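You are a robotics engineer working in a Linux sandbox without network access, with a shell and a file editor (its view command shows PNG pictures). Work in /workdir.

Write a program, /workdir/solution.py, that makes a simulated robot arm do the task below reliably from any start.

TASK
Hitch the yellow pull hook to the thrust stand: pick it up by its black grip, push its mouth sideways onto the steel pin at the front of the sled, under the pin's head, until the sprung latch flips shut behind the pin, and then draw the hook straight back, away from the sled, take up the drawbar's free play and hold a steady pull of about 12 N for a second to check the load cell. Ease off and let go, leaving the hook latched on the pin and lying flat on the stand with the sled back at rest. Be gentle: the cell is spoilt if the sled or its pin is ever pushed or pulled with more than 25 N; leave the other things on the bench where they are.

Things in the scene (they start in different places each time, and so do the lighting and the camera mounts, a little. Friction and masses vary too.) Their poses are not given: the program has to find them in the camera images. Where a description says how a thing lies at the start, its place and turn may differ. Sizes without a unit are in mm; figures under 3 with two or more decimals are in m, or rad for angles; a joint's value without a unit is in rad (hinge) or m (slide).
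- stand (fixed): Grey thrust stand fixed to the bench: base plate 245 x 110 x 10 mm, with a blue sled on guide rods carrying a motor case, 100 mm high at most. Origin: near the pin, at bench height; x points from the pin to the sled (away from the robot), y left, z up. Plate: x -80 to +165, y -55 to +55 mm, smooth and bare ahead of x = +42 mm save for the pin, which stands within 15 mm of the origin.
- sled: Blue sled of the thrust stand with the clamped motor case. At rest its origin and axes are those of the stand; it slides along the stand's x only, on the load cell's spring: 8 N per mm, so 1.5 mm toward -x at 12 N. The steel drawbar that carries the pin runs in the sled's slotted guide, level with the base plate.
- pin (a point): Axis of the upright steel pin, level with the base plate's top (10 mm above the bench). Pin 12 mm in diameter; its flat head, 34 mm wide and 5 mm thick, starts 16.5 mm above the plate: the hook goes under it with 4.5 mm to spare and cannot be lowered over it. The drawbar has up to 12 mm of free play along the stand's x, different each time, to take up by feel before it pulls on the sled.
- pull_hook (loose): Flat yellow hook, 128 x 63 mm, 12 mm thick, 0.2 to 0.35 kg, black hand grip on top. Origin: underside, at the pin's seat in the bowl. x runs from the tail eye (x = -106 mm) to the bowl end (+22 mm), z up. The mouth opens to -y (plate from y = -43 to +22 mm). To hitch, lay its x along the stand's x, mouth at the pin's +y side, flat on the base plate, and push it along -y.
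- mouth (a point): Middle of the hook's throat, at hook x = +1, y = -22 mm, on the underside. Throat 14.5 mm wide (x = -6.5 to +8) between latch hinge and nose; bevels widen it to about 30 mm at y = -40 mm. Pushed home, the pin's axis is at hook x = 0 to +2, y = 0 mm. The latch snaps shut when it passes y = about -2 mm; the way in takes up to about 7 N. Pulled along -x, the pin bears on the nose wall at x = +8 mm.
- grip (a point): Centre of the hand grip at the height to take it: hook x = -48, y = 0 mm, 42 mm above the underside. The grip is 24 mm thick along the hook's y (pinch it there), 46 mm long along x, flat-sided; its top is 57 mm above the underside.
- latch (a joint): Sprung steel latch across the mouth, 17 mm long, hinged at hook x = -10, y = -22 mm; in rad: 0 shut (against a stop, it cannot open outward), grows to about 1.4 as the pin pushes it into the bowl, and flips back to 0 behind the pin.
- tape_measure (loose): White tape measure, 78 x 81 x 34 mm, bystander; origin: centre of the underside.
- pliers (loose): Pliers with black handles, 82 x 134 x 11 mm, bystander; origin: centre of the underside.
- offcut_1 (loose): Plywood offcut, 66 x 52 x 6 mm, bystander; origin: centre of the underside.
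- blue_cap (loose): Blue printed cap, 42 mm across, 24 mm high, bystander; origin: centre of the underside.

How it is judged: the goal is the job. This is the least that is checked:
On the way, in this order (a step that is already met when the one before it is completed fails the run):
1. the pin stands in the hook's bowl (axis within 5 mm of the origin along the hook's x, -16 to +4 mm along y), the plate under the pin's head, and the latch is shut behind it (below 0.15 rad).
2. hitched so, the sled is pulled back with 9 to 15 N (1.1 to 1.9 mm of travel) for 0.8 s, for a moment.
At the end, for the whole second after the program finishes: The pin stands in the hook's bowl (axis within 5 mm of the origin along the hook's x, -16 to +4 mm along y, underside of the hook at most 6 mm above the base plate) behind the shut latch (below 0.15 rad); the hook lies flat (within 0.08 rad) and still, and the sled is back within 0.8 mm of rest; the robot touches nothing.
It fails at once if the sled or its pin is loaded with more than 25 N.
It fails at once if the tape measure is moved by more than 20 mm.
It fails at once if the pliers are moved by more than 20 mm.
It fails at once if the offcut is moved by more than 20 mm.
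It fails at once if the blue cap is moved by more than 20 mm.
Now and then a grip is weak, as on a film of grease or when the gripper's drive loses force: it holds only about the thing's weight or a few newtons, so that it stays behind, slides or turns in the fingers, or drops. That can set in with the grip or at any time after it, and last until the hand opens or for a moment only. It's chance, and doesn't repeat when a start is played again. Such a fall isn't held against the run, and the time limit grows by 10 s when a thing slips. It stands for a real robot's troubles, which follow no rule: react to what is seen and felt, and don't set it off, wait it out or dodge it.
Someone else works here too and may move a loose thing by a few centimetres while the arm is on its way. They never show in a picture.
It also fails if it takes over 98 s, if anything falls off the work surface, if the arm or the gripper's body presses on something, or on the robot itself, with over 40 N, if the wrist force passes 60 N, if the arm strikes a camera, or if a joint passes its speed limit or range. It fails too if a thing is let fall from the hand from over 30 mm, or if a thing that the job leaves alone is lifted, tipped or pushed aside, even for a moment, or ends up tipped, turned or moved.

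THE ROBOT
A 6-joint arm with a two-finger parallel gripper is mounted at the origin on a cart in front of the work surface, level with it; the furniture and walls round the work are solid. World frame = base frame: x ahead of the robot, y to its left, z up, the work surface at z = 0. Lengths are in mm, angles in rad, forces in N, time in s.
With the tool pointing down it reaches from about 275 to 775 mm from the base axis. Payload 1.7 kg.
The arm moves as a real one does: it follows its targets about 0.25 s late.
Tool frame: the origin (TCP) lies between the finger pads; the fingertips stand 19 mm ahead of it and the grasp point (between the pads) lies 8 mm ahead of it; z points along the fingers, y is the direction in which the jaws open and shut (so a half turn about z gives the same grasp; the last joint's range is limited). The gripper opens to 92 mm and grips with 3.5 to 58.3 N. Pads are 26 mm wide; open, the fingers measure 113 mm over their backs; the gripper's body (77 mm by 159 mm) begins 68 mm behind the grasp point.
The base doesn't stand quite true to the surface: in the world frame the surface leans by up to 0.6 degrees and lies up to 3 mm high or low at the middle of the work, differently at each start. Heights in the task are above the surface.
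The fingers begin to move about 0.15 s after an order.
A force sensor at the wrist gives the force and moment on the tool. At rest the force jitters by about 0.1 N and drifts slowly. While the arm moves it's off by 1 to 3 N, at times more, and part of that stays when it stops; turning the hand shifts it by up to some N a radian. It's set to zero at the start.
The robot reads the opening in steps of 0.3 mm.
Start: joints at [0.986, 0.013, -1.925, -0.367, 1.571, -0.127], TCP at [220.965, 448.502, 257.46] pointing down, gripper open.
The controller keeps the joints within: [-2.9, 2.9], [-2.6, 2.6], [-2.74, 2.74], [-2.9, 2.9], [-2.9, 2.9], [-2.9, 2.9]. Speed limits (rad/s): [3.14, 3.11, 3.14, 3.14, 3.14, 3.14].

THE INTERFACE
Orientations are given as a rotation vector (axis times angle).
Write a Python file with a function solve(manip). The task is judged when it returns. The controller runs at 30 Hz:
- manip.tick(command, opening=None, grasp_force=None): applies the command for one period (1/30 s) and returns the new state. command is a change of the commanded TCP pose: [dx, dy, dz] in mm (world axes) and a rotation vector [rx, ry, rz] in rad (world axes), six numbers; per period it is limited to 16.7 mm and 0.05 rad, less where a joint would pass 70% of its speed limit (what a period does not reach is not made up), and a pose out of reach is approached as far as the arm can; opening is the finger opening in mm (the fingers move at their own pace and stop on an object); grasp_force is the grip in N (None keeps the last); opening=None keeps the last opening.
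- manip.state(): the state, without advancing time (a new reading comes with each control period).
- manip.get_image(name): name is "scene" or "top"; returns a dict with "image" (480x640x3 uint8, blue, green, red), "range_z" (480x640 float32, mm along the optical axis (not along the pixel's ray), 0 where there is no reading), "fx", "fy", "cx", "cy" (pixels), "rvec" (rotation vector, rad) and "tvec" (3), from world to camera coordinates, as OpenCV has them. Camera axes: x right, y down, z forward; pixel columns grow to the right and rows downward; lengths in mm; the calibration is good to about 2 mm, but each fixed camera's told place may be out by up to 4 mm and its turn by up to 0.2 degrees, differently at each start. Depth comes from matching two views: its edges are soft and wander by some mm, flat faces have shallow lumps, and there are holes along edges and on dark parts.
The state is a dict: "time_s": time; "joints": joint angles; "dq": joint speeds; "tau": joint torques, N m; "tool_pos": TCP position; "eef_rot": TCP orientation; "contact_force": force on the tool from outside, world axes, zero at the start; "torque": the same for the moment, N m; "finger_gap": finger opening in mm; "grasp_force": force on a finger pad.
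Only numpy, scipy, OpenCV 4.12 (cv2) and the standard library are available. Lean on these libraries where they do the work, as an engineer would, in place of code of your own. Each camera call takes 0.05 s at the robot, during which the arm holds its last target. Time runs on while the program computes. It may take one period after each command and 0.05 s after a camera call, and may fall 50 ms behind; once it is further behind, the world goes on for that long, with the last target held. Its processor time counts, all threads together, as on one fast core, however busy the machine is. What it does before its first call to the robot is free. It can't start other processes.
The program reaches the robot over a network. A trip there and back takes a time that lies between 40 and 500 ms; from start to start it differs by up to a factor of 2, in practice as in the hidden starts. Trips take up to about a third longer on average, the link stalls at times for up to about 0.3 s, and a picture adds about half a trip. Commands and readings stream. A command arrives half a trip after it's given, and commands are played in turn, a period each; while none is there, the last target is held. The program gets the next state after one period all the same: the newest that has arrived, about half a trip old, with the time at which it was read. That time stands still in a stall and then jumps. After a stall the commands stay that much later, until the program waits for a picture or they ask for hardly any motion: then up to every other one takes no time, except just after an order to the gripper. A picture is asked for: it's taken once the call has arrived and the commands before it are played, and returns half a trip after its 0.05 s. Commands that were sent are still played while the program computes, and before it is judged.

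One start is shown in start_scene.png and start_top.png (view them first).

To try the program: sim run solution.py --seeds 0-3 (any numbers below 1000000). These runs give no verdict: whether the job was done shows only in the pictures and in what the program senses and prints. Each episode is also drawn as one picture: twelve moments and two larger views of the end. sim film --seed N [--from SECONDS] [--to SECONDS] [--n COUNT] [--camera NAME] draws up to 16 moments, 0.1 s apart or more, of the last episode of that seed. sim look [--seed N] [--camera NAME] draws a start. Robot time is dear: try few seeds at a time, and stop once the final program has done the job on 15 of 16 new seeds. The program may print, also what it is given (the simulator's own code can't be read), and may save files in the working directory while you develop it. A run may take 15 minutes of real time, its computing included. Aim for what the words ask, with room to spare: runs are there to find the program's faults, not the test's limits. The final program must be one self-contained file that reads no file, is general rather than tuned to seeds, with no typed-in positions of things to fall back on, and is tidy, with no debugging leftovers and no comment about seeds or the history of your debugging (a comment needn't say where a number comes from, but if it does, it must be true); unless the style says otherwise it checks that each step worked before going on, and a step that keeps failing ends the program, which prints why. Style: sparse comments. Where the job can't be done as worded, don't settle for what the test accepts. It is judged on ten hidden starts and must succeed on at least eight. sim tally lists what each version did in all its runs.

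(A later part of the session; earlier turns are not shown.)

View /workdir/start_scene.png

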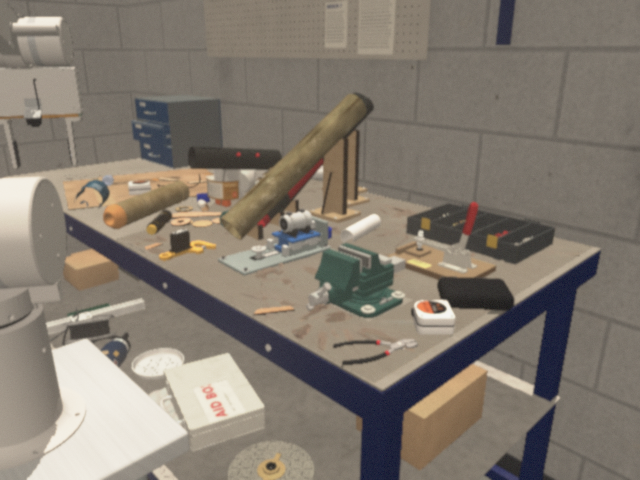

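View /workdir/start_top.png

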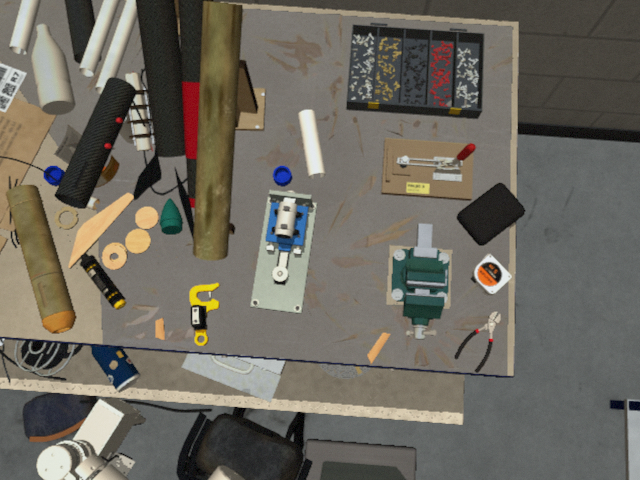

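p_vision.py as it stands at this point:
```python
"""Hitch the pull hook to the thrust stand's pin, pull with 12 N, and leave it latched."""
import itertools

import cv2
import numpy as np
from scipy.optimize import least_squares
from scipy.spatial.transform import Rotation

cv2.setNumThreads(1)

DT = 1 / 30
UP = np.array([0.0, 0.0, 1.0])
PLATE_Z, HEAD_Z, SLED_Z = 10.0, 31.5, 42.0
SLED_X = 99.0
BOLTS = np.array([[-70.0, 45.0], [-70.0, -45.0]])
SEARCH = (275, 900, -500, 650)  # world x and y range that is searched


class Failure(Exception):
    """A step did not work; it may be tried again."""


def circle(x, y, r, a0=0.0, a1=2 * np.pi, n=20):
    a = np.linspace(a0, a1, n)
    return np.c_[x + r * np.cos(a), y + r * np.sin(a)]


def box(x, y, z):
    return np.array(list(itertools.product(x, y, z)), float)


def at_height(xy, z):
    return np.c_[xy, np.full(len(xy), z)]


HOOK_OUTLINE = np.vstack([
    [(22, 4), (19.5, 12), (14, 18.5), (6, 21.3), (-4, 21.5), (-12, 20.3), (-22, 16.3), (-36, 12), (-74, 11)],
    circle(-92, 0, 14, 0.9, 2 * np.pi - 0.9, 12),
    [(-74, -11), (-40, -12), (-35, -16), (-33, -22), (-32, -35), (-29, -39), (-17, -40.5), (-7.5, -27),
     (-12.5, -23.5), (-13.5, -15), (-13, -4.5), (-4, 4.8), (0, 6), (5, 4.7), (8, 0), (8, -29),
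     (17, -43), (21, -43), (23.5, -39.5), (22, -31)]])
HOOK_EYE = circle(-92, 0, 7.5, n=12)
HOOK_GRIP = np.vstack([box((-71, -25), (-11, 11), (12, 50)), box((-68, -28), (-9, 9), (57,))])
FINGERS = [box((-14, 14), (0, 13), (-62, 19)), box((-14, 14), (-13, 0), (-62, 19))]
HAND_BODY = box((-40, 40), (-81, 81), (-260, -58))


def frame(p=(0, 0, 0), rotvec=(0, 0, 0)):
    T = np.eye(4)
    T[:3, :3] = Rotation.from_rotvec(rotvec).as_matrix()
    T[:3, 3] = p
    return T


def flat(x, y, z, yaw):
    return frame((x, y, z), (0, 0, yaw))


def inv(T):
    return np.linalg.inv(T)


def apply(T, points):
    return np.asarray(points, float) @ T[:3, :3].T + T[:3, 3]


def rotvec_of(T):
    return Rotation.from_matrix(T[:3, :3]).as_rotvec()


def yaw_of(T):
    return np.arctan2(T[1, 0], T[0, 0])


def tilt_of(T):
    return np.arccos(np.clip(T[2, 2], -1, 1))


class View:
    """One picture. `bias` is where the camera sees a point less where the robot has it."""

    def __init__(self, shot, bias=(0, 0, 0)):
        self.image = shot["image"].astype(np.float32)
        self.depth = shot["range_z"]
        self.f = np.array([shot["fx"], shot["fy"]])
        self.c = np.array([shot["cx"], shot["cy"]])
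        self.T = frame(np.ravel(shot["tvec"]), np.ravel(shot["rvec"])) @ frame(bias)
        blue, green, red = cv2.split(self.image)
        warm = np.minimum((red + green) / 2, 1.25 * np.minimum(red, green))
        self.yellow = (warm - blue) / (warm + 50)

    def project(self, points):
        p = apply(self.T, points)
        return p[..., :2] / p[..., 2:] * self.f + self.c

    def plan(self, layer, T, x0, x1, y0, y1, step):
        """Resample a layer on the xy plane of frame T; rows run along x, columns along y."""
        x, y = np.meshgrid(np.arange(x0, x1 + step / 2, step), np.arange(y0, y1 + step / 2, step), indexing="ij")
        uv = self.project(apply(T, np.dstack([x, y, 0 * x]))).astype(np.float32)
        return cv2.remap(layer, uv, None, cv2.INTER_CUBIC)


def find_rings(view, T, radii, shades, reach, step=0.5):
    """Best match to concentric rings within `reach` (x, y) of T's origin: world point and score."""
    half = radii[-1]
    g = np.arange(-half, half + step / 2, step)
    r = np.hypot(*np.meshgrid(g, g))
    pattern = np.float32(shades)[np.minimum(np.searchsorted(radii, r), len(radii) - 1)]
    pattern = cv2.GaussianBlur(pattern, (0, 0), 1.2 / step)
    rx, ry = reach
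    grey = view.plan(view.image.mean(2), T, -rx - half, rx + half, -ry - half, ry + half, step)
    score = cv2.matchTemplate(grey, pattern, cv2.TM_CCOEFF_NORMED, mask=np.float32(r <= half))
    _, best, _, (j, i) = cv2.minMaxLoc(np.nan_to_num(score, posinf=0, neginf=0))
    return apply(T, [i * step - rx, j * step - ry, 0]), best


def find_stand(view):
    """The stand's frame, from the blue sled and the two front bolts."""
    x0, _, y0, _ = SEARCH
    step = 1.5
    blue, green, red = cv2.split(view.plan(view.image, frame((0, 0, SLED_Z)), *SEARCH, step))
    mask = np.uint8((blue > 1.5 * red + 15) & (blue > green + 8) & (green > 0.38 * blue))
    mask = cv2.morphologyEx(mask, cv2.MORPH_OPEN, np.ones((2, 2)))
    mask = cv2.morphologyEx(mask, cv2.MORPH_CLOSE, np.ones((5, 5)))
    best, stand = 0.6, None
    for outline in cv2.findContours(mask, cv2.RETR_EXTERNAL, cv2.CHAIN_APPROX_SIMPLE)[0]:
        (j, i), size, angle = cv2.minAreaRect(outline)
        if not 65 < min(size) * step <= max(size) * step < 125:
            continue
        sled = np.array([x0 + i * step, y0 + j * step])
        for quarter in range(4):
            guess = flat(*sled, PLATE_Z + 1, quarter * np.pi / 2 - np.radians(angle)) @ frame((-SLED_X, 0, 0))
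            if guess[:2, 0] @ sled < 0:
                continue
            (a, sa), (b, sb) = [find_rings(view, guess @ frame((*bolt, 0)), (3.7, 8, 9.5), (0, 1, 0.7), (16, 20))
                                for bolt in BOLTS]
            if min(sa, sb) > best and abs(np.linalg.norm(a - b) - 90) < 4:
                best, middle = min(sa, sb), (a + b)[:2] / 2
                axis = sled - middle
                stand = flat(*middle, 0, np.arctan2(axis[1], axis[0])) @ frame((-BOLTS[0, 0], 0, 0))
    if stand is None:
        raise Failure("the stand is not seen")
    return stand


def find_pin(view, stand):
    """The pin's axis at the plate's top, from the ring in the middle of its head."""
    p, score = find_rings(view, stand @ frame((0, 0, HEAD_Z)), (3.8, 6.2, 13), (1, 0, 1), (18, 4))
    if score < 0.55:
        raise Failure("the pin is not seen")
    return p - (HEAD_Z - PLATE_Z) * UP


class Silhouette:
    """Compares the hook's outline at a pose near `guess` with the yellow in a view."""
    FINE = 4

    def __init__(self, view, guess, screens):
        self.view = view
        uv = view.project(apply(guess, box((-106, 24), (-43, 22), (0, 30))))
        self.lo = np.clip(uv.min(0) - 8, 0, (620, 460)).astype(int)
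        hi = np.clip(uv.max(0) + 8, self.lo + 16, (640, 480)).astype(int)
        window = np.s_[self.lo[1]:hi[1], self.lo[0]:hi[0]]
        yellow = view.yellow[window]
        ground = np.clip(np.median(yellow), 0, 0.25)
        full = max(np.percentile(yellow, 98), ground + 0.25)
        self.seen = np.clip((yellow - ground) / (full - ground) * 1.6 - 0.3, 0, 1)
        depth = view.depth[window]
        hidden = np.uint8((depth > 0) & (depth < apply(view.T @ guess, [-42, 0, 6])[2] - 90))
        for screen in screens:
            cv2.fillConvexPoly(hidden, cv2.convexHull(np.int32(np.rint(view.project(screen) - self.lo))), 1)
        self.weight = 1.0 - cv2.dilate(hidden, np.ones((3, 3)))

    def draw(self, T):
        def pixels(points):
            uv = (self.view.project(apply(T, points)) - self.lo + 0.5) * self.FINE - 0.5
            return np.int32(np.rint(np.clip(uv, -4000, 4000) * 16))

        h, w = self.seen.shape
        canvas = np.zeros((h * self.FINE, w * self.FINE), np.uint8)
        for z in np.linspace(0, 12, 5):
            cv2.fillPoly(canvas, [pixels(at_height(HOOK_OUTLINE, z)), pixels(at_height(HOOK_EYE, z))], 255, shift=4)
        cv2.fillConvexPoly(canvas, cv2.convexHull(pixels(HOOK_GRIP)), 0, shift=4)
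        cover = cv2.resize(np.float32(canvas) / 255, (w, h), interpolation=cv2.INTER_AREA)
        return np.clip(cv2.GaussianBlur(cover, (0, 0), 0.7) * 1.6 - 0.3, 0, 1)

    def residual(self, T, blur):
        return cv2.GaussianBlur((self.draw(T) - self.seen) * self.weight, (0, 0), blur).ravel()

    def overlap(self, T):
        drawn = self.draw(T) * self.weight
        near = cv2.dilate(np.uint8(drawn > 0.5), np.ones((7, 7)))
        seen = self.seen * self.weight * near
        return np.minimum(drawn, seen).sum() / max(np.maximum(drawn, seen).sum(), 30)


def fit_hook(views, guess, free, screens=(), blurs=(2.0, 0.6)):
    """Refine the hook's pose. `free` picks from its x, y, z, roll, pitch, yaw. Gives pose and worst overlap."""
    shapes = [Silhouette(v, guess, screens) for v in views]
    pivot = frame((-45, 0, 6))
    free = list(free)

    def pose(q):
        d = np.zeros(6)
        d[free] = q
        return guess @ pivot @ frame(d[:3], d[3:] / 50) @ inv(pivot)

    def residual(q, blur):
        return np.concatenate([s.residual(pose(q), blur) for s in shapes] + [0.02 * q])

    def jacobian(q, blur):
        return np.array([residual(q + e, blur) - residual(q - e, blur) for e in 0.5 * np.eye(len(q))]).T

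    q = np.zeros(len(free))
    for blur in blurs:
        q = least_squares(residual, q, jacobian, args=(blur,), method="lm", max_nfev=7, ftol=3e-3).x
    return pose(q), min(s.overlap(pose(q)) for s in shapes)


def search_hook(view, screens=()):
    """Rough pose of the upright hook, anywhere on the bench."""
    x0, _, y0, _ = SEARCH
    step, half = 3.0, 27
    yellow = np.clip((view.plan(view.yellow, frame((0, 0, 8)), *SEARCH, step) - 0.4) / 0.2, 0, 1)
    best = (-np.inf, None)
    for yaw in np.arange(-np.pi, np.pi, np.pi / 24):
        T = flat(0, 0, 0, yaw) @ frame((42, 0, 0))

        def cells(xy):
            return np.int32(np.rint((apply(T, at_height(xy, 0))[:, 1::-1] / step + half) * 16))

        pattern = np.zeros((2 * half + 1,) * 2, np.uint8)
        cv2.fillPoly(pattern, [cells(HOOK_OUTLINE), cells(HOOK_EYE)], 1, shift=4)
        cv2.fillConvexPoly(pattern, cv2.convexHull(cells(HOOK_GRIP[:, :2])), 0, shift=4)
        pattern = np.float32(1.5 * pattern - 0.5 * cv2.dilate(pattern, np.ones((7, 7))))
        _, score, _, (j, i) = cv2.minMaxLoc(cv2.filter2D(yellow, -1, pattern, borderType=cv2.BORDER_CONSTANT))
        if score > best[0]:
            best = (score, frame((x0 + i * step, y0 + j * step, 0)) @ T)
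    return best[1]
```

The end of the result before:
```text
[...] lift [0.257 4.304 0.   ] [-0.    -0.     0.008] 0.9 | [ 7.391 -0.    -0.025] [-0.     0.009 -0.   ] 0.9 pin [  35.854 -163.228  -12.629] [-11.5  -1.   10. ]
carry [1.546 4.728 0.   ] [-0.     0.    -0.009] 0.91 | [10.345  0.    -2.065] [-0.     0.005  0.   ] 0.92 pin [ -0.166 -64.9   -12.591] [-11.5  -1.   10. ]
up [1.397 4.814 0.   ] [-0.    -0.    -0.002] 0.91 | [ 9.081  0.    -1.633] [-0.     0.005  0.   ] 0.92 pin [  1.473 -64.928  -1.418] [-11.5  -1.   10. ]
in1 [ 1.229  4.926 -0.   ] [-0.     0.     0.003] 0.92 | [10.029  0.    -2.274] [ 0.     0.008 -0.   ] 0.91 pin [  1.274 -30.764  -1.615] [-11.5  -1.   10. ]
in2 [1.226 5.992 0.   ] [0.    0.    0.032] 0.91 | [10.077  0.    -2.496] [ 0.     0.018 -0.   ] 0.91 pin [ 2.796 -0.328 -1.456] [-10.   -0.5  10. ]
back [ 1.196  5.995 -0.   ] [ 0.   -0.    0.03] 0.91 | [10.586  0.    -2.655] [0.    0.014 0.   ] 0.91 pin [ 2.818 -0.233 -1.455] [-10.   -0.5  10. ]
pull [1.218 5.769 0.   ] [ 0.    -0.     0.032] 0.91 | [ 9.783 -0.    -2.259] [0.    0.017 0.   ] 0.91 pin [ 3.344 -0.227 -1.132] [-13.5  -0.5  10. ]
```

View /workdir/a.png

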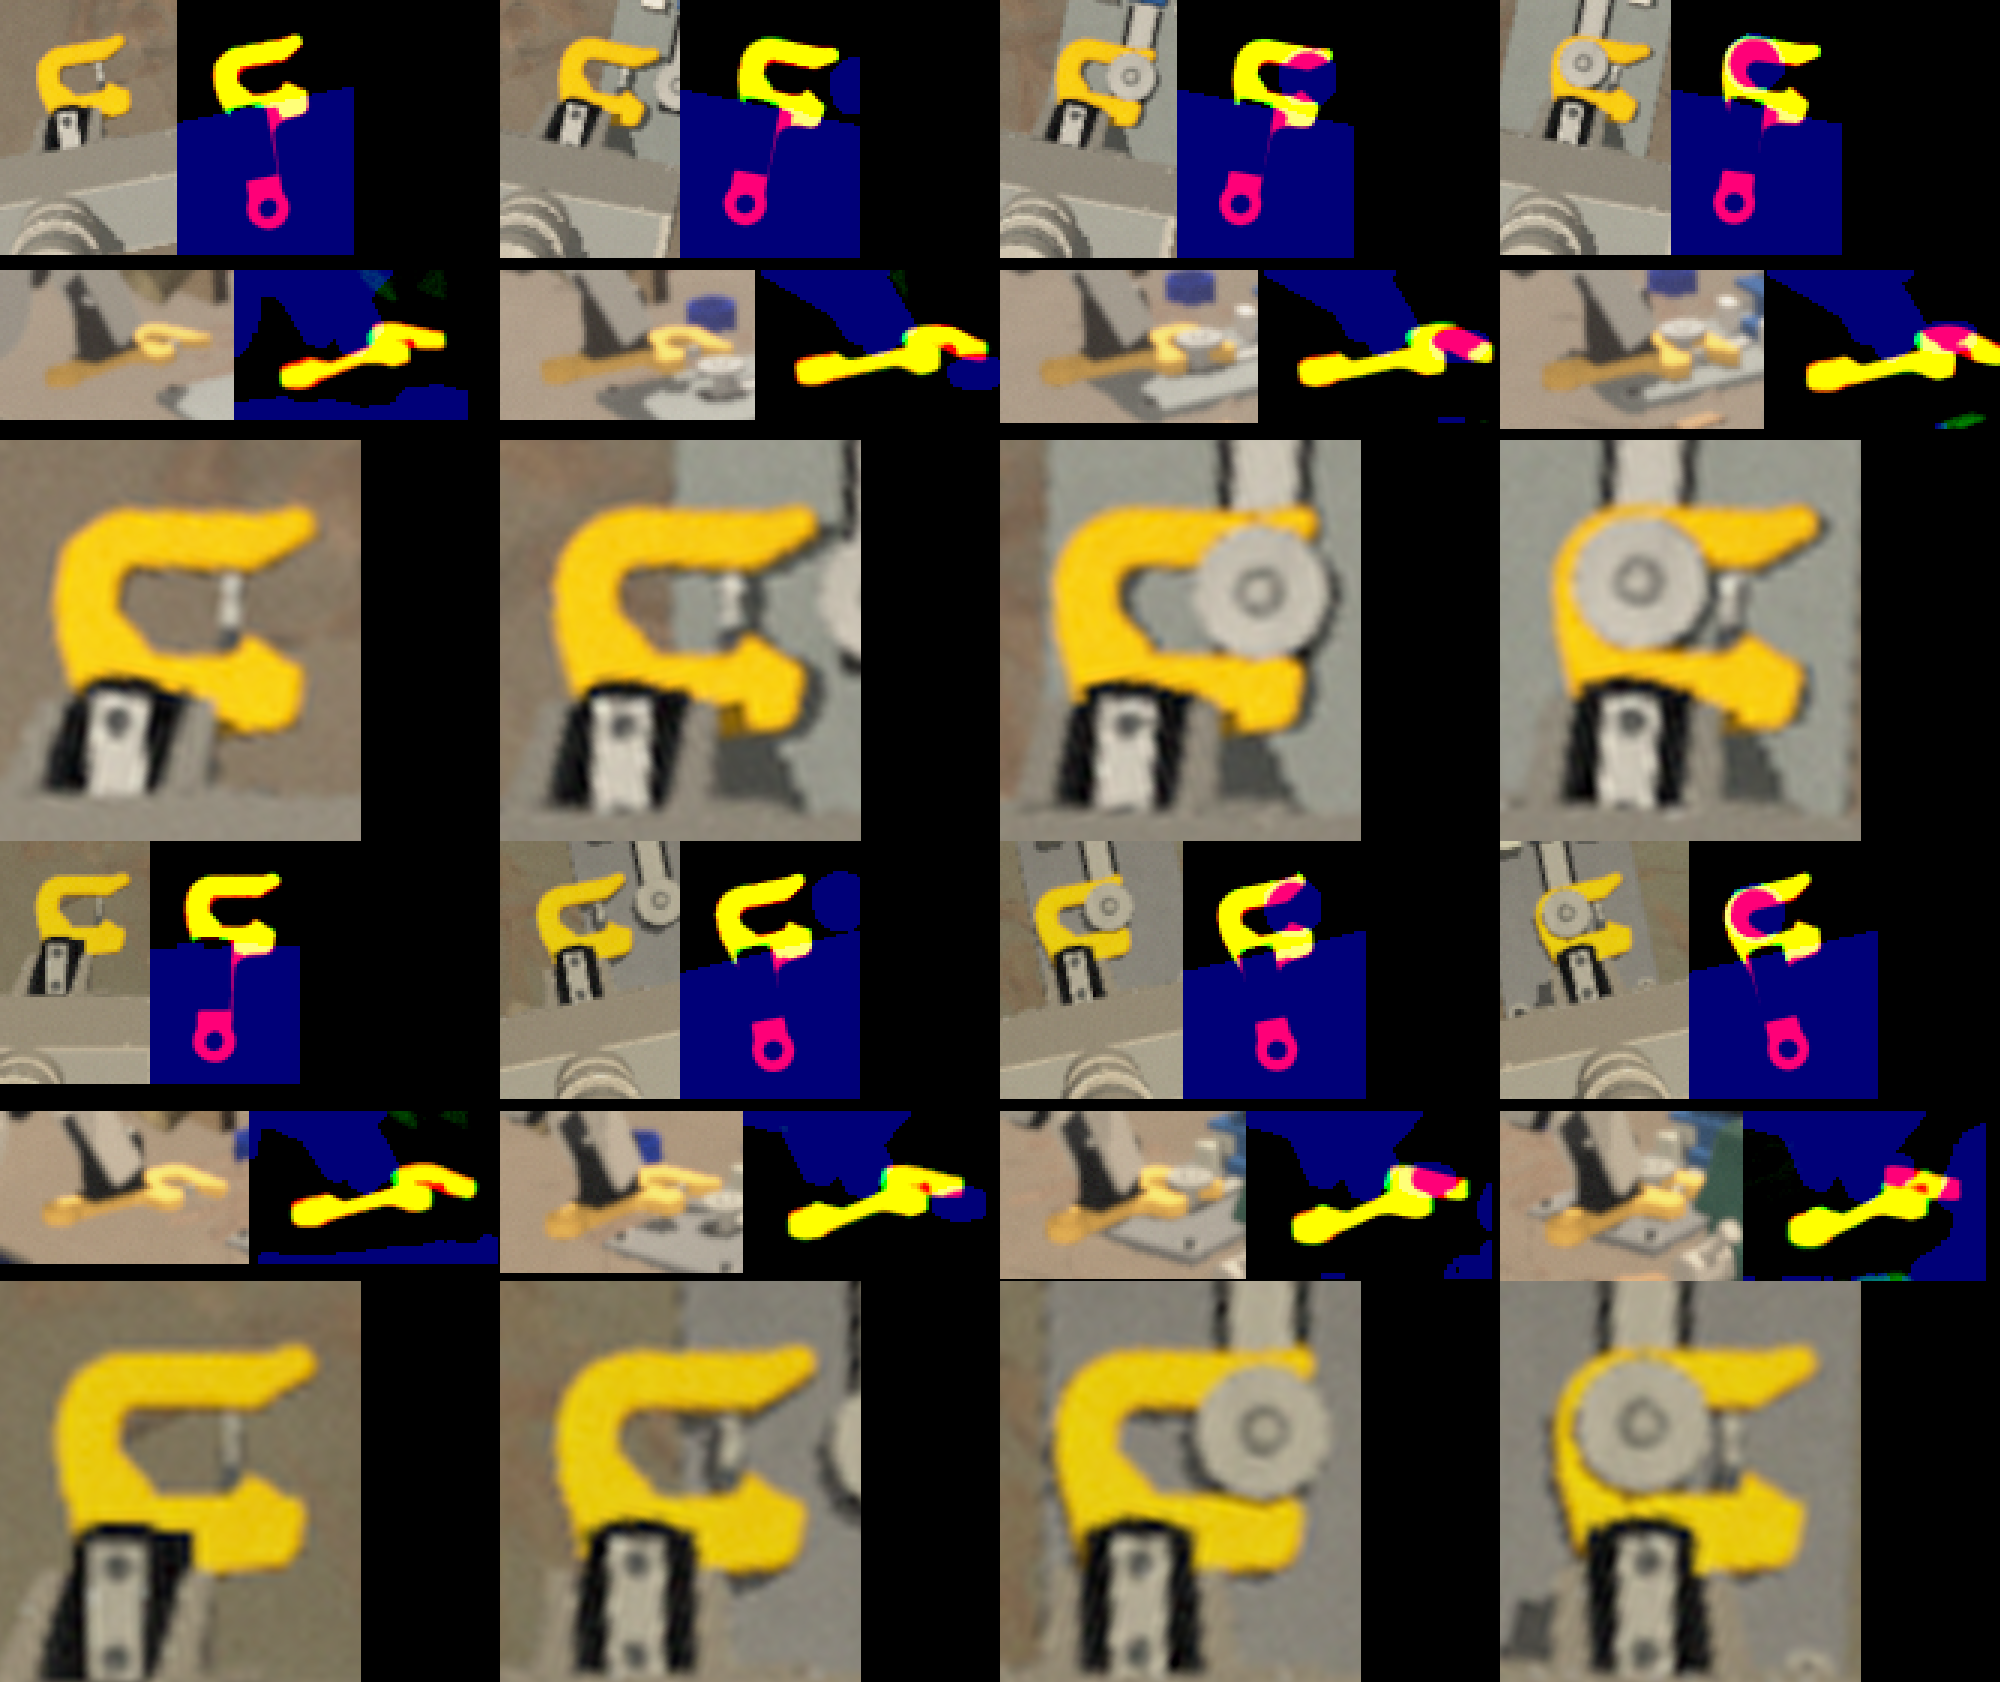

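```bash
cd /workdir; python3 - <<'E'
s=open('p_vision.py').read()
s=s.replace("import itertools\n","import itertools\nfrom collections import deque\n")
s=s.replace("""SEARCH = (275, 900, -500, 650)  # world x and y range that is searched
""","""SEARCH = (275, 900, -500, 650)  # world x and y range that is searched

LEAN = 0.45  # the hand leans back so that the top camera sees the mouth and the pin
OPENING, GRIP_FORCE = 88.0, 52.0
RISE = 50.0  # of the open hand over its grasp
CARRY, CARRY_HIGH = 17.0, 34.0  # hook's underside over the bench
SKIM = 2.0  # hook's underside over the plate, so that no friction adds to the pull
BESIDE, GATE, FUNNEL = 106.0, 55.0, 40.0  # hook to the pin's left: off the plate, off the head, off the latch
SEAT_X = 1.5  # pin along the hook's x on its way in
PULL, PULL_TIME = 12.0, 1.3
ATTEMPTS = 6
""")
s=s.replace('''class View:''','''def beyond(value, band):
    return value - np.clip(value, -band, band)


# Tool pose in the hook's frame.
GRASP = frame((-48, 0, 40), (0, -LEAN, 0)) @ frame(rotvec=(np.pi, 0, 0)) @ frame((0, 0, -8))


class View:''')
s+='''

def cap_in_way(view, waypoints):
    """Whether the blue cap lies in the area that the hook sweeps."""
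    x0, _, y0, _ = SEARCH
    step = 3.0
    blue, green, red = cv2.split(view.plan(view.image, frame((0, 0, 15)), *SEARCH, step))
    cap = cv2.erode(np.uint8((blue > 2 * red + 30) & (green < 0.42 * blue)), np.ones((2, 2)))
    swept = np.zeros_like(cap)
    for leg in itertools.pairwise(waypoints):
        points = np.vstack([apply(T, at_height(HOOK_OUTLINE, 0))[:, :2] for T in leg])
        cv2.fillConvexPoly(swept, cv2.convexHull(np.int32((points - (x0, y0))[:, ::-1] / step)), 1)
    return bool((cap & cv2.dilate(swept, np.ones((7, 7)))).any())


class Arm:
    def __init__(self, manip):
        self.manip = manip
        self.state = manip.state()
        self.start = self.target = self.pose
        self.forces = deque([np.array(self.state["contact_force"])], maxlen=4)
        self.stale = 0
        self.slack = 0
        self.watch_grip = False

    @property
    def pose(self):
        return frame(self.state["tool_pos"], self.state["eef_rot"])

    @property
    def force(self):
        return np.mean(self.forces, axis=0)

    @property
    def time(self):
        return self.state["time_s"]

    @property
    def firm(self):
        return 21 < self.state["finger_gap"] < 27.5 and self.state["grasp_force"] > GRIP_FORCE / 2

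    def tick(self, target=None, **fingers):
        target = self.target if target is None else target
        command = np.r_[target[:3, 3] - self.target[:3, 3], rotvec_of(target @ inv(self.target))]
        before = self.time
        self.target, self.state = target, self.manip.tick(command, **fingers)
        self.stale = 0 if self.time > before else self.stale + 1
        if not self.stale:
            self.forces.append(np.array(self.state["contact_force"]))
            self.slack = 0 if self.firm else self.slack + 1
        if self.watch_grip and self.slack > 3:
            raise Failure("the grip went slack")

    def periods(self, seconds):
        return range(int(np.ceil(seconds / DT)))

    def mean_force(self, seconds=0.25):
        readings = []
        while len(readings) < seconds / DT:
            self.tick()
            if not self.stale:
                readings.append(self.state["contact_force"])
        return np.mean(readings, axis=0)

    def move(self, goal, speed, limit=12.0, **fingers):
        """Smooth straight move that waits for the arm; backs off if the force changes by `limit`."""
        start, zero = self.target, self.force
        shift, turn = goal[:3, 3] - start[:3, 3], rotvec_of(goal @ inv(start))
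        n = len(self.periods(max(np.linalg.norm(shift) / speed, np.linalg.norm(turn) / 0.5, 0.3)))
        for i in range(1, n + 50):
            u = min(i / n, 1)
            u = u * u * (3 - 2 * u)
            T = frame(rotvec=turn * u) @ start
            T[:3, 3] = start[:3, 3] + shift * u
            self.tick(T, **(fingers if i == 1 else {}))
            if np.linalg.norm(self.force - zero) > limit:
                self.move(frame(-3 * shift / max(np.linalg.norm(shift), 3)) @ self.pose, 100, np.inf)
                raise Failure("the hand met something on its way")
            there = np.linalg.norm(self.state["tool_pos"] - goal[:3, 3]) < 1.0
            if i > n + 10 and there and np.abs(self.state["dq"]).max() < 0.008:
                return

    def creep(self, velocity):
        """One period of slow motion; holds while readings are late or the arm is far behind."""
        lead = (self.target[:3, 3] - self.state["tool_pos"]) @ velocity
        if self.stale > 1 or lead > 5.0 * np.linalg.norm(velocity):
            self.tick()
        else:
            self.tick(frame(velocity * DT) @ self.target)

    def lower(self, depth, speed):
        """Go down until something is touched; gives the tool's height there, or None."""
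        zero, floor = self.mean_force(0.15)[2], self.state["tool_pos"][2] - depth
        for _ in self.periods(depth / speed + 3):
            self.creep(-speed * UP)
            if self.force[2] - zero > 2.0:
                return self.state["tool_pos"][2]
            if self.state["tool_pos"][2] < floor:
                break
        return None

    def close(self):
        self.tick(opening=0.0, grasp_force=GRIP_FORCE)
        for i in self.periods(2.0):
            self.tick()
            if i > 20 and self.firm:
                self.watch_grip = True
                return
        raise Failure("the fingers did not close firmly on the grip")

    def open(self):
        self.watch_grip = False
        self.tick(opening=OPENING)
        for _ in self.periods(2.5):
            self.tick()
            if self.state["finger_gap"] > OPENING - 20:
                return

    def picture(self, name, bias):
        view = View(self.manip.get_image(name), bias)
        self.state = self.manip.state()
        return view


class Job:
    def __init__(self, manip):
        self.arm = Arm(manip)
        self.top_bias = np.zeros(3)
        self.scene_bias = np.zeros(3)  # on top of top_bias
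        self.scene_pitch = 0.0
        self.stand = self.pin = self.hook = self.view = None
        self.plate_z = PLATE_Z
        self.hold = inv(GRASP)  # hook in the tool's frame
        self.zero = np.zeros(3)
        self.at_pin = self.latched = self.pulled = False

    def top(self):
        self.view = self.arm.picture("top", self.top_bias)
        return self.view

    def scene(self):
        return self.arm.picture("scene", self.top_bias + self.scene_bias)

    def screens(self):
        """Solids that may hide the hook."""
        half = np.array([0, self.arm.state["finger_gap"] / 2, 0])
        hand = [apply(self.arm.pose, part) for part in (HAND_BODY, FINGERS[0] + half, FINGERS[1] - half)]
        return hand + [np.vstack([at_height(circle(*self.pin[:2], 17), z) for z in (HEAD_Z - 5, HEAD_Z)])]

    def held(self):
        return self.arm.pose @ self.hold

    def pin_in(self, hook):
        return apply(inv(hook), self.pin)

    def in_bowl(self, hook):
        x, y, _ = self.pin_in(hook)
        return abs(x - 1) < 4.5 and -15 < y < 3.5

    def load(self):
        """Force on the hook in the stand's axes."""
        return (self.arm.force - self.zero) @ self.stand[:3, :3]

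    def creep(self, velocity):
        self.arm.creep(self.stand[:3, :3] @ velocity)

    def station(self, left, z, seat_x=SEAT_X):
        """Hook pose in line with the stand, `left` mm to the side of the pin."""
        return flat(*self.pin[:2], z, yaw_of(self.stand)) @ frame((-seat_x, left, 0))

    def put(self, hook, speed, limit=9.0):
        self.arm.move(hook @ inv(self.hold), speed, limit)

    def over_plate(self, hook):
        x, y, _ = apply(inv(self.stand) @ hook, at_height(HOOK_OUTLINE, 0)).T
        return bool(((x > -80) & (x < 165) & (abs(y) < 55)).any())

    def survey(self):
        view = self.top()
        self.stand = find_stand(view)
        self.pin = find_pin(view, self.stand)

    def locate(self):
        """Find the loose hook, and the pin if it can be seen."""
        view = self.top()
        try:
            self.pin = find_pin(view, self.stand)
        except Failure:
            if self.at_pin:
                raise
        screens = self.screens()
        hook, overlap = None, 0.0
        if self.hook is not None:
            hook, overlap = fit_hook([view], flat(*self.hook[:3, 3], yaw_of(self.hook)), (0, 1, 5), screens)
        if overlap < 0.78:
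            hook, overlap = max([(hook, overlap), fit_hook([view], search_hook(view), (0, 1, 5), screens)],
                                key=lambda fit: fit[1])
        if overlap < 0.55:
            raise Failure("the hook is not seen")
        x, y, _ = apply(inv(self.stand) @ hook, (-45, 0, 0))
        level = flat(*hook[:2, 3], self.plate_z if x > -78 and abs(y) < 54 else 0.0, yaw_of(hook))
        hook, _ = fit_hook([view], level, (0, 1, 5), screens)
        if self.over_plate(hook) and not (x > -72 and abs(y) < 46):
            leaning, _ = fit_hook([view, self.scene()], hook, range(6), screens, (3.0, 1.5, 0.6))
            if tilt_of(leaning) > 0.1:
                hook = leaning
        self.hook = hook
        return hook

    def locate_or_step_back(self):
        try:
            return self.locate()
        except Failure:
            self.arm.move(self.arm.start, 200)
            return self.locate()

    def pick_up(self):
        arm = self.arm
        for _ in range(5):
            hook = self.locate_or_step_back()
            above = frame(RISE * UP) @ hook @ GRASP
            off = inv(above) @ arm.pose
            if np.linalg.norm(off[:3, 3]) < 12 and np.linalg.norm(rotvec_of(off)) < 0.15:
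                break
            arm.move(above, 180, opening=OPENING)
        else:
            raise Failure("the hook does not stay in one place")
        arm.target = arm.pose  # at rest and free: drops any offset between orders and arm
        arm.move(hook @ GRASP, 45)
        self.zero = arm.mean_force(0.15)
        seen, overlap = fit_hook([self.top()], hook, (0, 1, 5), self.screens())
        if overlap < 0.55 or np.linalg.norm((seen - hook)[:3, 3]) > 5:
            raise Failure("the hook was moved")
        arm.close()
        self.hold = inv(GRASP)
        self.register()
        x, y, _ = self.pin_in(self.held())
        self.at_pin = hook[2, 3] == self.plate_z and abs(x) < 20 and -GATE - 5 < y < 5
        self.latched = self.latched and self.in_bowl(self.held())

    def register(self):
        """The fingers have centred the hook, which shows how far the cameras are out."""
        hook, screens = self.held(), self.screens()
        seen, overlap = fit_hook([self.top()], hook, (0, 1, 5), screens, (3.0, 1.5, 0.6))
        dx, dy, _ = apply(inv(hook), seen[:3, 3])
        if overlap < 0.55 or abs(dx) > 10 or abs(dy) > 14:
            raise Failure("the hook is not in the fingers")
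        self.hold = self.hold @ frame((dx, 0, 0))
        shift = dy * hook[:3, 1] * (1, 1, 0)
        self.top_bias = self.top_bias + shift
        self.stand, self.pin = frame(-shift) @ self.stand, self.pin - shift
        if not self.over_plate(hook):
            self.scene_pitch = 0.0
            slide, self.scene_pitch, _ = self.side_offset((4.0, 2.0, 0.6))
            self.scene_bias = self.scene_bias + hook[:3, :3] @ slide

    def side_offset(self, blurs=(2.0, 0.6)):
        """Slide and pitch of the hook between the fingers, as the scene camera has them."""
        hook = self.held()
        seen, overlap = fit_hook([self.scene()], hook, (0, 2, 4), self.screens(), blurs)
        off, middle = inv(hook) @ seen, np.array([-45, 0, 6])
        return apply(off, middle) - middle, rotvec_of(off)[1] - self.scene_pitch, overlap

    def check_hold(self, from_side=True):
        """Make sure the hook sits as it was taken, and measure the pin against it."""
        view, hook = self.top(), self.held()
        if self.over_plate(hook):
            self.pin = find_pin(view, self.stand)
        seen, overlap = fit_hook([view], hook, (0, 1, 5), self.screens())
        off = (seen - hook)[:3, 3]
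        if overlap < 0.6 or np.linalg.norm(off) > 4.5:
            raise Failure("the hook slid in the fingers")
        if self.over_plate(hook):
            self.pin = self.pin - off
        if from_side:
            slide, pitch, overlap = self.side_offset()
            if overlap < 0.5 or abs(slide[2]) > 4 or abs(pitch) > 0.04:
                raise Failure("the hook sank or turned in the fingers")

    def carry(self):
        """Bring the hook onto the plate, its mouth facing the pin."""
        hook = self.held()
        blocked = cap_in_way(self.view, [hook, self.station(BESIDE, 0), self.station(GATE, 0)])
        z = CARRY_HIGH if blocked else CARRY
        if self.over_plate(hook):
            z = max(z, self.plate_z + 8)
        self.put(flat(*hook[:2, 3], z, yaw_of(hook)), 30, 15)
        self.check_hold()
        if not self.over_plate(hook):
            self.put(self.station(BESIDE, z), 80)
            self.check_hold()
        self.put(self.station(GATE, z, -0.5), 30)
        if blocked:
            self.put(self.station(GATE, CARRY, -0.5), 20)
        touch = self.arm.lower(self.held()[2, 3] - PLATE_Z + 6, 4.0)
        if touch is None:
            raise Failure("the plate was not felt")
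        plate_z = self.held()[2, 3]
        self.put(self.station(GATE, plate_z + SKIM, -0.5), 10, np.inf)
        self.check_hold()
        self.zero = self.arm.mean_force()
        self.plate_z, self.at_pin = plate_z, True

    def skim(self):
        """Lift a hook that lies at the pin just off the plate."""
        hook = self.held()
        self.put(flat(*hook[:2, 3], self.plate_z + SKIM, yaw_of(hook)), 10, np.inf)
        self.check_hold(from_side=False)
        self.zero[2] = self.arm.mean_force()[2]

    def hitch(self):
        """Push the mouth over the pin to the firm stop beyond the latch, then free it of load."""
        z = self.plate_z + SKIM
        self.put(self.station(-self.pin_in(self.held())[1], z), 5)
        for _ in self.arm.periods(22):
            fx, fy, fz = self.load()
            to_go = -self.pin_in(self.held())[1]
            if to_go < 2.5 and fy > 5:
                break
            if fy > 11.5 or to_go < -5:
                raise Failure("the hook does not go onto the pin")
            speed = np.clip(0.5 * (14 - fy), 0, 7.0 if to_go > 7 else 3.0)
            self.creep((0.3 * beyond(fx, 3), -speed, 0.2 * beyond(fz, 3)))
        else:
            raise Failure("the hook did not reach its seat")
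        self.latched = True
        self.arm.move(frame(3.0 * self.stand[:3, 1]) @ self.arm.pose, 8, np.inf)
        self.check_hold(from_side=False)
        self.latched = self.in_bowl(self.held()) and self.pin_in(self.held())[1] > -6
        if not self.latched:
            raise Failure("the pin is not in the bowl")

    def pull(self):
        """Take up the free play, hold the pull, and ease off."""
        arm, axis = self.arm, self.stand[:3, 0]
        self.put(self.station(np.clip(-self.pin_in(self.held())[1], 2, 8), self.plate_z + SKIM), 5)
        rest = arm.mean_force()
        if abs((rest - self.zero) @ axis) < 2:
            self.zero = rest
        start = arm.state["tool_pos"] @ axis
        loaded_at, steady = 0.0, []
        for _ in arm.periods(22):
            fx, fy, _ = self.load()
            travel = start - arm.state["tool_pos"] @ axis
            if fx < 3:
                loaded_at = travel
            if travel > 19 or travel - loaded_at > 4.5:
                raise Failure("the grip slid during the pull")
            steady = steady + [(arm.time, arm.force @ axis)] if abs(fx - PULL) < 1.3 else []
            if steady and arm.time - steady[0][0] > PULL_TIME:
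                break
            speed = 2.5 if fx < 2.5 else 0.17 * beyond(PULL - fx, 0.3)
            self.creep((-speed, 0.3 * beyond(fy, 2), 0))
        else:
            raise Failure("the pull did not steady")
        arm.move(frame(2.8 * axis) @ arm.pose, 4, np.inf)
        self.zero = arm.mean_force()
        pull = np.mean(steady, axis=0)[1] - self.zero @ axis
        if abs(pull - PULL) > 2:
            raise Failure(f"the pull was {pull:.1f} N")
        print(f"held a pull of {pull:.1f} N")
        self.pulled = True

    def make_room(self):
        """After a failure, bring the hook to where it will lie still when let go."""
        arm = self.arm
        if self.latched:
            if self.load()[0] > 2:
                arm.move(frame(2.8 * self.stand[:3, 0]) @ arm.pose, 6, np.inf)
        elif self.at_pin:
            for _ in arm.periods(8):
                to_go = FUNNEL + self.pin_in(self.held())[1]
                if abs(to_go) < 3 or self.load()[1] * np.sign(to_go) < -6:
                    break
                self.creep((0, 7 * np.sign(to_go), 0))
        elif self.over_plate(self.held()):
            self.put(self.station(BESIDE, self.held()[2, 3]), 35, 20)

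    def let_go(self):
        """Set the hook down, open the hand and raise it."""
        arm = self.arm
        arm.watch_grip = False
        if 15 < arm.state["finger_gap"] < 50:
            hook = self.held()
            height = hook[2, 3] - (self.plate_z if self.over_plate(hook) else 0)
            arm.lower(max(height, 0) + 3, np.clip(height / 2, 2.0, 6.0))
            self.hook = self.held()
        arm.open()
        rise = RISE - max(self.held()[2, 3] - self.plate_z, 0)
        if rise > 0:
            arm.move(frame(rise * UP) @ arm.pose, 70, 20)

    def recover(self):
        self.arm.watch_grip = False
        try:
            if 15 < self.arm.state["finger_gap"] < 50:
                self.make_room()
        finally:
            self.let_go()

    def attempt(self):
        if self.stand is None:
            self.survey()
        if not (self.latched and self.pulled):
            self.pick_up()
            if self.at_pin:
                self.skim()
            else:
                self.carry()
            if not self.latched:
                self.hitch()
            self.pull()
            self.let_go()
        hook = self.locate_or_step_back()
        if not self.in_bowl(hook) or tilt_of(hook) > 0.08:
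            self.latched = self.pulled = False
            raise Failure("the hook is not left flat on the pin")


def solve(manip):
    job = Job(manip)
    for _ in range(ATTEMPTS):
        try:
            job.attempt()
            print("done: the hook lies latched on the pin")
            return
        except Failure as why:
            print(f"{job.arm.time:.1f} s: {why}")
        try:
            job.recover()
        except Failure as why:
            print(f"{job.arm.time:.1f} s: while letting go, {why}")
    print(f"giving up after {ATTEMPTS} attempts")
'''
s=s.replace("def search_hook(view, screens=()):","def search_hook(view):")
open('solution.py','w').write(s)
E
cat > dbg_tail.py <<'E'


import pickle as _pk
np.set_printoptions(suppress=True,precision=2,linewidth=200)
_L=[];_P=[];_tag=['']
def _wrap(name):
    f=getattr(Job,name)
    def g(self,*a,**k):
        old=_tag[0];_tag[0]=name;t=self.arm.time;n=len(_L)
        try: return f(self,*a,**k)
        finally:
            _tag[0]=old
            if name in('pick_up','carry','hitch','pull','let_go','skim','make_room') and len(_L)>n:
                F=np.array([s['contact_force'] for _,_,s in _L[n:]]);F=(F-self.zero)@self.stand[:3,:3]
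                print(f' {name} {t:.1f}-{self.arm.time:.1f} Fmax',np.abs(F).max(0),'pin',self.pin_in(self.held()),'plate %.1f'%self.plate_z)
    setattr(Job,name,g)
for _n in('pick_up','carry','hitch','pull','let_go','skim','make_room'):_wrap(_n)
_t=Arm.tick
def _tick(self,target=None,**k):
    try: _t(self,target,**k)
    finally: _L.append((_tag[0],self.target,self.state))
Arm.tick=_tick
_so=Job.side_offset
def _s(self,*a):
    r=_so(self,*a);print('   side',r[0],'%.3f %.2f'%r[1:]);return r
Job.side_offset=_s
_ch=Job.check_hold
_fh=fit_hook;_last=[None]
def fit_hook(v,g,free,*a):
    r=_fh(v,g,free,*a)
    if tuple(free)!=(0,2,4):_last[0]=r;_O.append(r[1])
    _P.append((_tag[0],[(x.image.astype('u1'),x.T) for x in v],g,r)); return r
_O=[]
_lo=Job.locate
def _l(self):
    h=_lo(self);print('   loc %.1f'%self.arm.time,h[:3,3],'yaw %.2f tilt %.2f ov %.2f'%(yaw_of(h),tilt_of(h),_last[0][1]),'pin',self.pin_in(h),apply(inv(self.stand),self.pin)[:2]);return h
Job.locate=_l
_solve=solve
_J=[None]
_ji=Job.__init__
def _j(self,m): _ji(self,m);_J[0]=self
Job.__init__=_j
def solve(m):
    try:_solve(m)
    finally:
        j=_J[0];n='data/r_%d.pkl'%abs(j.view.T[0,3]*100);J=np.array([s['joints'] for _,_,s in _L])
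        print('stand',j.stand[:2,3],'%.3f'%yaw_of(j.stand),'bias',j.top_bias,'minov %.2f'%min(_O),'j3 %.2f'%J[:,2].min(),n)
        _pk.dump((_L,_P),open(n,'wb'))
E
cat solution.py dbg_tail.py > dbg.py; sim run dbg.py --seeds 2-5
```

```text
seed 2: ran (51.9 s, 0.73 s of it while the program computed)
  peaks (forces smoothed over 0.04 s; joint_speed as a share of its limit): {'wrist_N': 12.75, 'joint_speed': 0.17}; upsets: ['pull_hook was moved 19 mm at 2.9 s']
  printed:
       loc 0.4 [546.23 387.65   0.  ] yaw -0.31 tilt 0.00 ov 0.79 pin [  37.5  -169.18   10.  ] [-4.  -0.5]
       loc 4.5 [561.72 378.63   0.  ] yaw -0.24 tilt 0.00 ov 0.84 pin [   9.09 -165.73   10.  ] [-4.  0.]
       loc 5.8 [562.17 379.     0.  ] yaw -0.28 tilt 0.00 ov 0.87 pin [  14.56 -165.79   10.  ] [-4.  0.]
       side [-6.08 -0.    4.76] -0.010 0.79
     pick_up 0.1-9.0 Fmax [4.16 3.98 2.15] pin [  14.12 -169.4     9.91] plate 10.0
       side [ 0.42 -0.   -1.29] -0.003 0.84
       side [ 0.48 -0.   -1.93] 0.008 0.85
       side [ 0.37 -0.   -2.35] 0.009 0.88
     carry 9.0-18.8 Fmax [1.95 1.68 9.52] pin [  0.02 -53.86  -1.06] plate 9.2
     hitch 18.8-32.0 Fmax [1.29 7.79 2.25] pin [ 3.23 -2.08 -1.42] plate 9.2
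    held a pull of 10.7 N
     pull 32.0-46.0 Fmax [11.71  1.61  2.46] pin [11.43 -1.62 -3.27] plate 9.2
     let_go 46.0-50.2 Fmax [1.4  1.3  6.52] pin [ 11.11  -1.05 -47.81] plate 9.2
       loc 50.4 [520.05 215.03   9.24] yaw -0.14 tilt 0.00 ov 0.90 pin [ 2.   -2.07  0.76] [-12.   -0.5]
    done: the hook lies latched on the pin
    stand [533.69 211.35] -0.155 bias [1.02 3.59 0.  ] minov 0.79 j3 -2.27 data/r_12107.pkl
seed 3: ran (46.98 s, 0.41 s of it while the program computed)
  peaks (forces smoothed over 0.04 s; joint_speed as a share of its limit): {'wrist_N': 12.38, 'joint_speed': 0.21}; upsets: ['pull_hook was moved 25 mm at 2.0 s']
  printed:
       loc 0.3 [546.77 295.93   0.  ] yaw -0.23 tilt 0.00 ov 0.80 pin [ -13.28 -162.2    10.  ] [-11.  -1.]
       loc 4.1 [533.74 317.12   0.  ] yaw -0.19 tilt 0.00 ov 0.89 pin [  -3.48 -179.86   10.  ] [-11.  -1.]
       loc 5.1 [533.38 317.59   0.  ] yaw -0.20 tilt 0.00 ov 0.88 pin [  -1.51 -180.28   10.  ] [-11.  -1.]
       side [-1.97 -0.   -1.44] -0.020 0.71
     pick_up 0.1-8.2 Fmax [2.34 2.4  2.4 ] pin [  -2.39 -178.31    9.56] plate 10.0
       side [ 0.05  0.   -1.01] -0.008 0.79
       side [ 0.49  0.   -1.18] 0.006 0.81
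       side [ 0.62 -0.   -1.31] 0.008 0.85
     carry 8.2-17.9 Fmax [2.53 1.59 9.35] pin [ -0.6  -55.32  -2.23] plate 9.9
     hitch 17.9-30.8 Fmax [1.28 7.71 1.25] pin [ 2.36 -2.84 -2.53] plate 9.9
    held a pull of 11.2 N
     pull 30.8-40.6 Fmax [11.7   1.04  2.55] pin [ 4.08 -3.68 -4.01] plate 9.9
     let_go 40.6-45.4 Fmax [1.69 0.96 8.36] pin [  3.5   -3.5  -49.21] plate 9.9
       loc 45.5 [493.86 147.03   9.88] yaw 0.08 tilt 0.00 ov 0.89 pin [ 1.6  -3.94  0.12] [-12.5  -1. ]
    done: the hook lies latched on the pin
    stand [508.21 144.78] 0.044 bias [-0.44 -2.24  0.  ] minov 0.80 j3 -2.49 data/r_11847.pkl
seed 4: ran (46.98 s, 0.52 s of it while the program computed)
  peaks (forces smoothed over 0.04 s; joint_speed as a share of its limit): {'wrist_N': 12.33, 'joint_speed': 0.22}
  printed:
       loc 0.4 [555.18 268.24   0.  ] yaw -0.23 tilt 0.00 ov 0.87 pin [ -36.72 -140.72   10.  ] [-6.  -0.5]
       loc 4.3 [554.52 268.61   0.  ] yaw -0.20 tilt 0.00 ov 0.90 pin [ -40.1  -139.81   10.  ] [-6.  -0.5]
       side [-0.28 -0.    6.83] -0.006 0.77
     pick_up 0.1-7.3 Fmax [4.   3.73 1.92] pin [ -40.15 -139.87   10.07] plate 10.0
       side [ 0.17 -0.   -1.47] 0.005 0.84
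       side [ 0.18 -0.   -1.45] 0.006 0.85
       side [ 0.78 -0.   -1.73] 0.008 0.87
     carry 7.3-16.1 Fmax [1.95 1.53 8.85] pin [ -0.57 -55.36  -2.45] plate 10.5
     hitch 16.1-29.7 Fmax [1.26 8.05 1.79] pin [ 2.68 -2.53 -2.26] plate 10.5
    held a pull of 10.9 N
     pull 29.7-41.5 Fmax [11.28  1.58  3.04] pin [ 8.73 -2.12 -3.21] plate 10.5
     let_go 41.5-45.4 Fmax [1.18 0.84 6.72] pin [  8.02  -2.14 -49.85] plate 10.5
       loc 45.6 [480.66 142.42  10.53] yaw -0.17 tilt 0.00 ov 0.91 pin [ 0.94 -1.82 -0.53] [-12.5  -0.5]
    done: the hook lies latched on the pin
    stand [493.7  138.94] -0.162 bias [0. 0. 0.] minov 0.87 j3 -2.50 data/r_14314.pkl
seed 5: ran (45.02 s, 0.42 s of it while the program computed)
  peaks (forces smoothed over 0.04 s; joint_speed as a share of its limit): {'wrist_N': 12.57, 'joint_speed': 0.23}
  printed:
       loc 0.4 [538.35 253.76   0.  ] yaw -0.21 tilt 0.00 ov 0.86 pin [  52.05 -147.75   10.  ] [-10.5  -0.5]
       loc 4.1 [537.64 253.76   0.  ] yaw -0.18 tilt 0.00 ov 0.89 pin [  48.45 -149.07   10.  ] [-10.5  -0.5]
       side [0.27 0.   3.35] -0.007 0.78
     pick_up 0.1-7.3 Fmax [1.88 2.2  1.5 ] pin [  48.45 -149.49   10.18] plate 10.0
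       side [ 0.65  0.   -1.23] 0.005 0.86
       side [ 0.52 -0.   -1.45] 0.011 0.87
       side [ 0.95  0.   -1.27] 0.017 0.89
     carry 7.3-16.9 Fmax [2.85 1.69 9.4 ] pin [ -0.59 -54.29  -0.85] plate 9.0
     hitch 16.9-30.2 Fmax [1.51 7.75 0.89] pin [ 3.69 -2.4  -0.98] plate 9.0
    held a pull of 10.9 N
     pull 30.2-39.4 Fmax [11.38  0.57  3.4 ] pin [ 5.43 -2.41 -1.75] plate 9.0
     let_go 39.4-43.4 Fmax [1.64 1.53 6.34] pin [  5.14  -2.32 -47.34] plate 9.0
       loc 43.6 [555.29  99.91   9.  ] yaw 0.10 tilt 0.00 ov 0.88 pin [ 1.52 -2.64  1.  ] [-12.5  -1. ]
    done: the hook lies latched on the pin
    stand [569.42  99.55] 0.089 bias [0.07 0.37 0.  ] minov 0.86 j3 -2.33 data/r_12612.pkl
seed 2 drawn, picture: /workdir/pics/film_12_2.png
seed 3 drawn, picture: /workdir/pics/film_12_3.png
seed 4 drawn, picture: /workdir/pics/film_12_4.png
seed 5 drawn, picture: /workdir/pics/film_12_5.png
4 run
```

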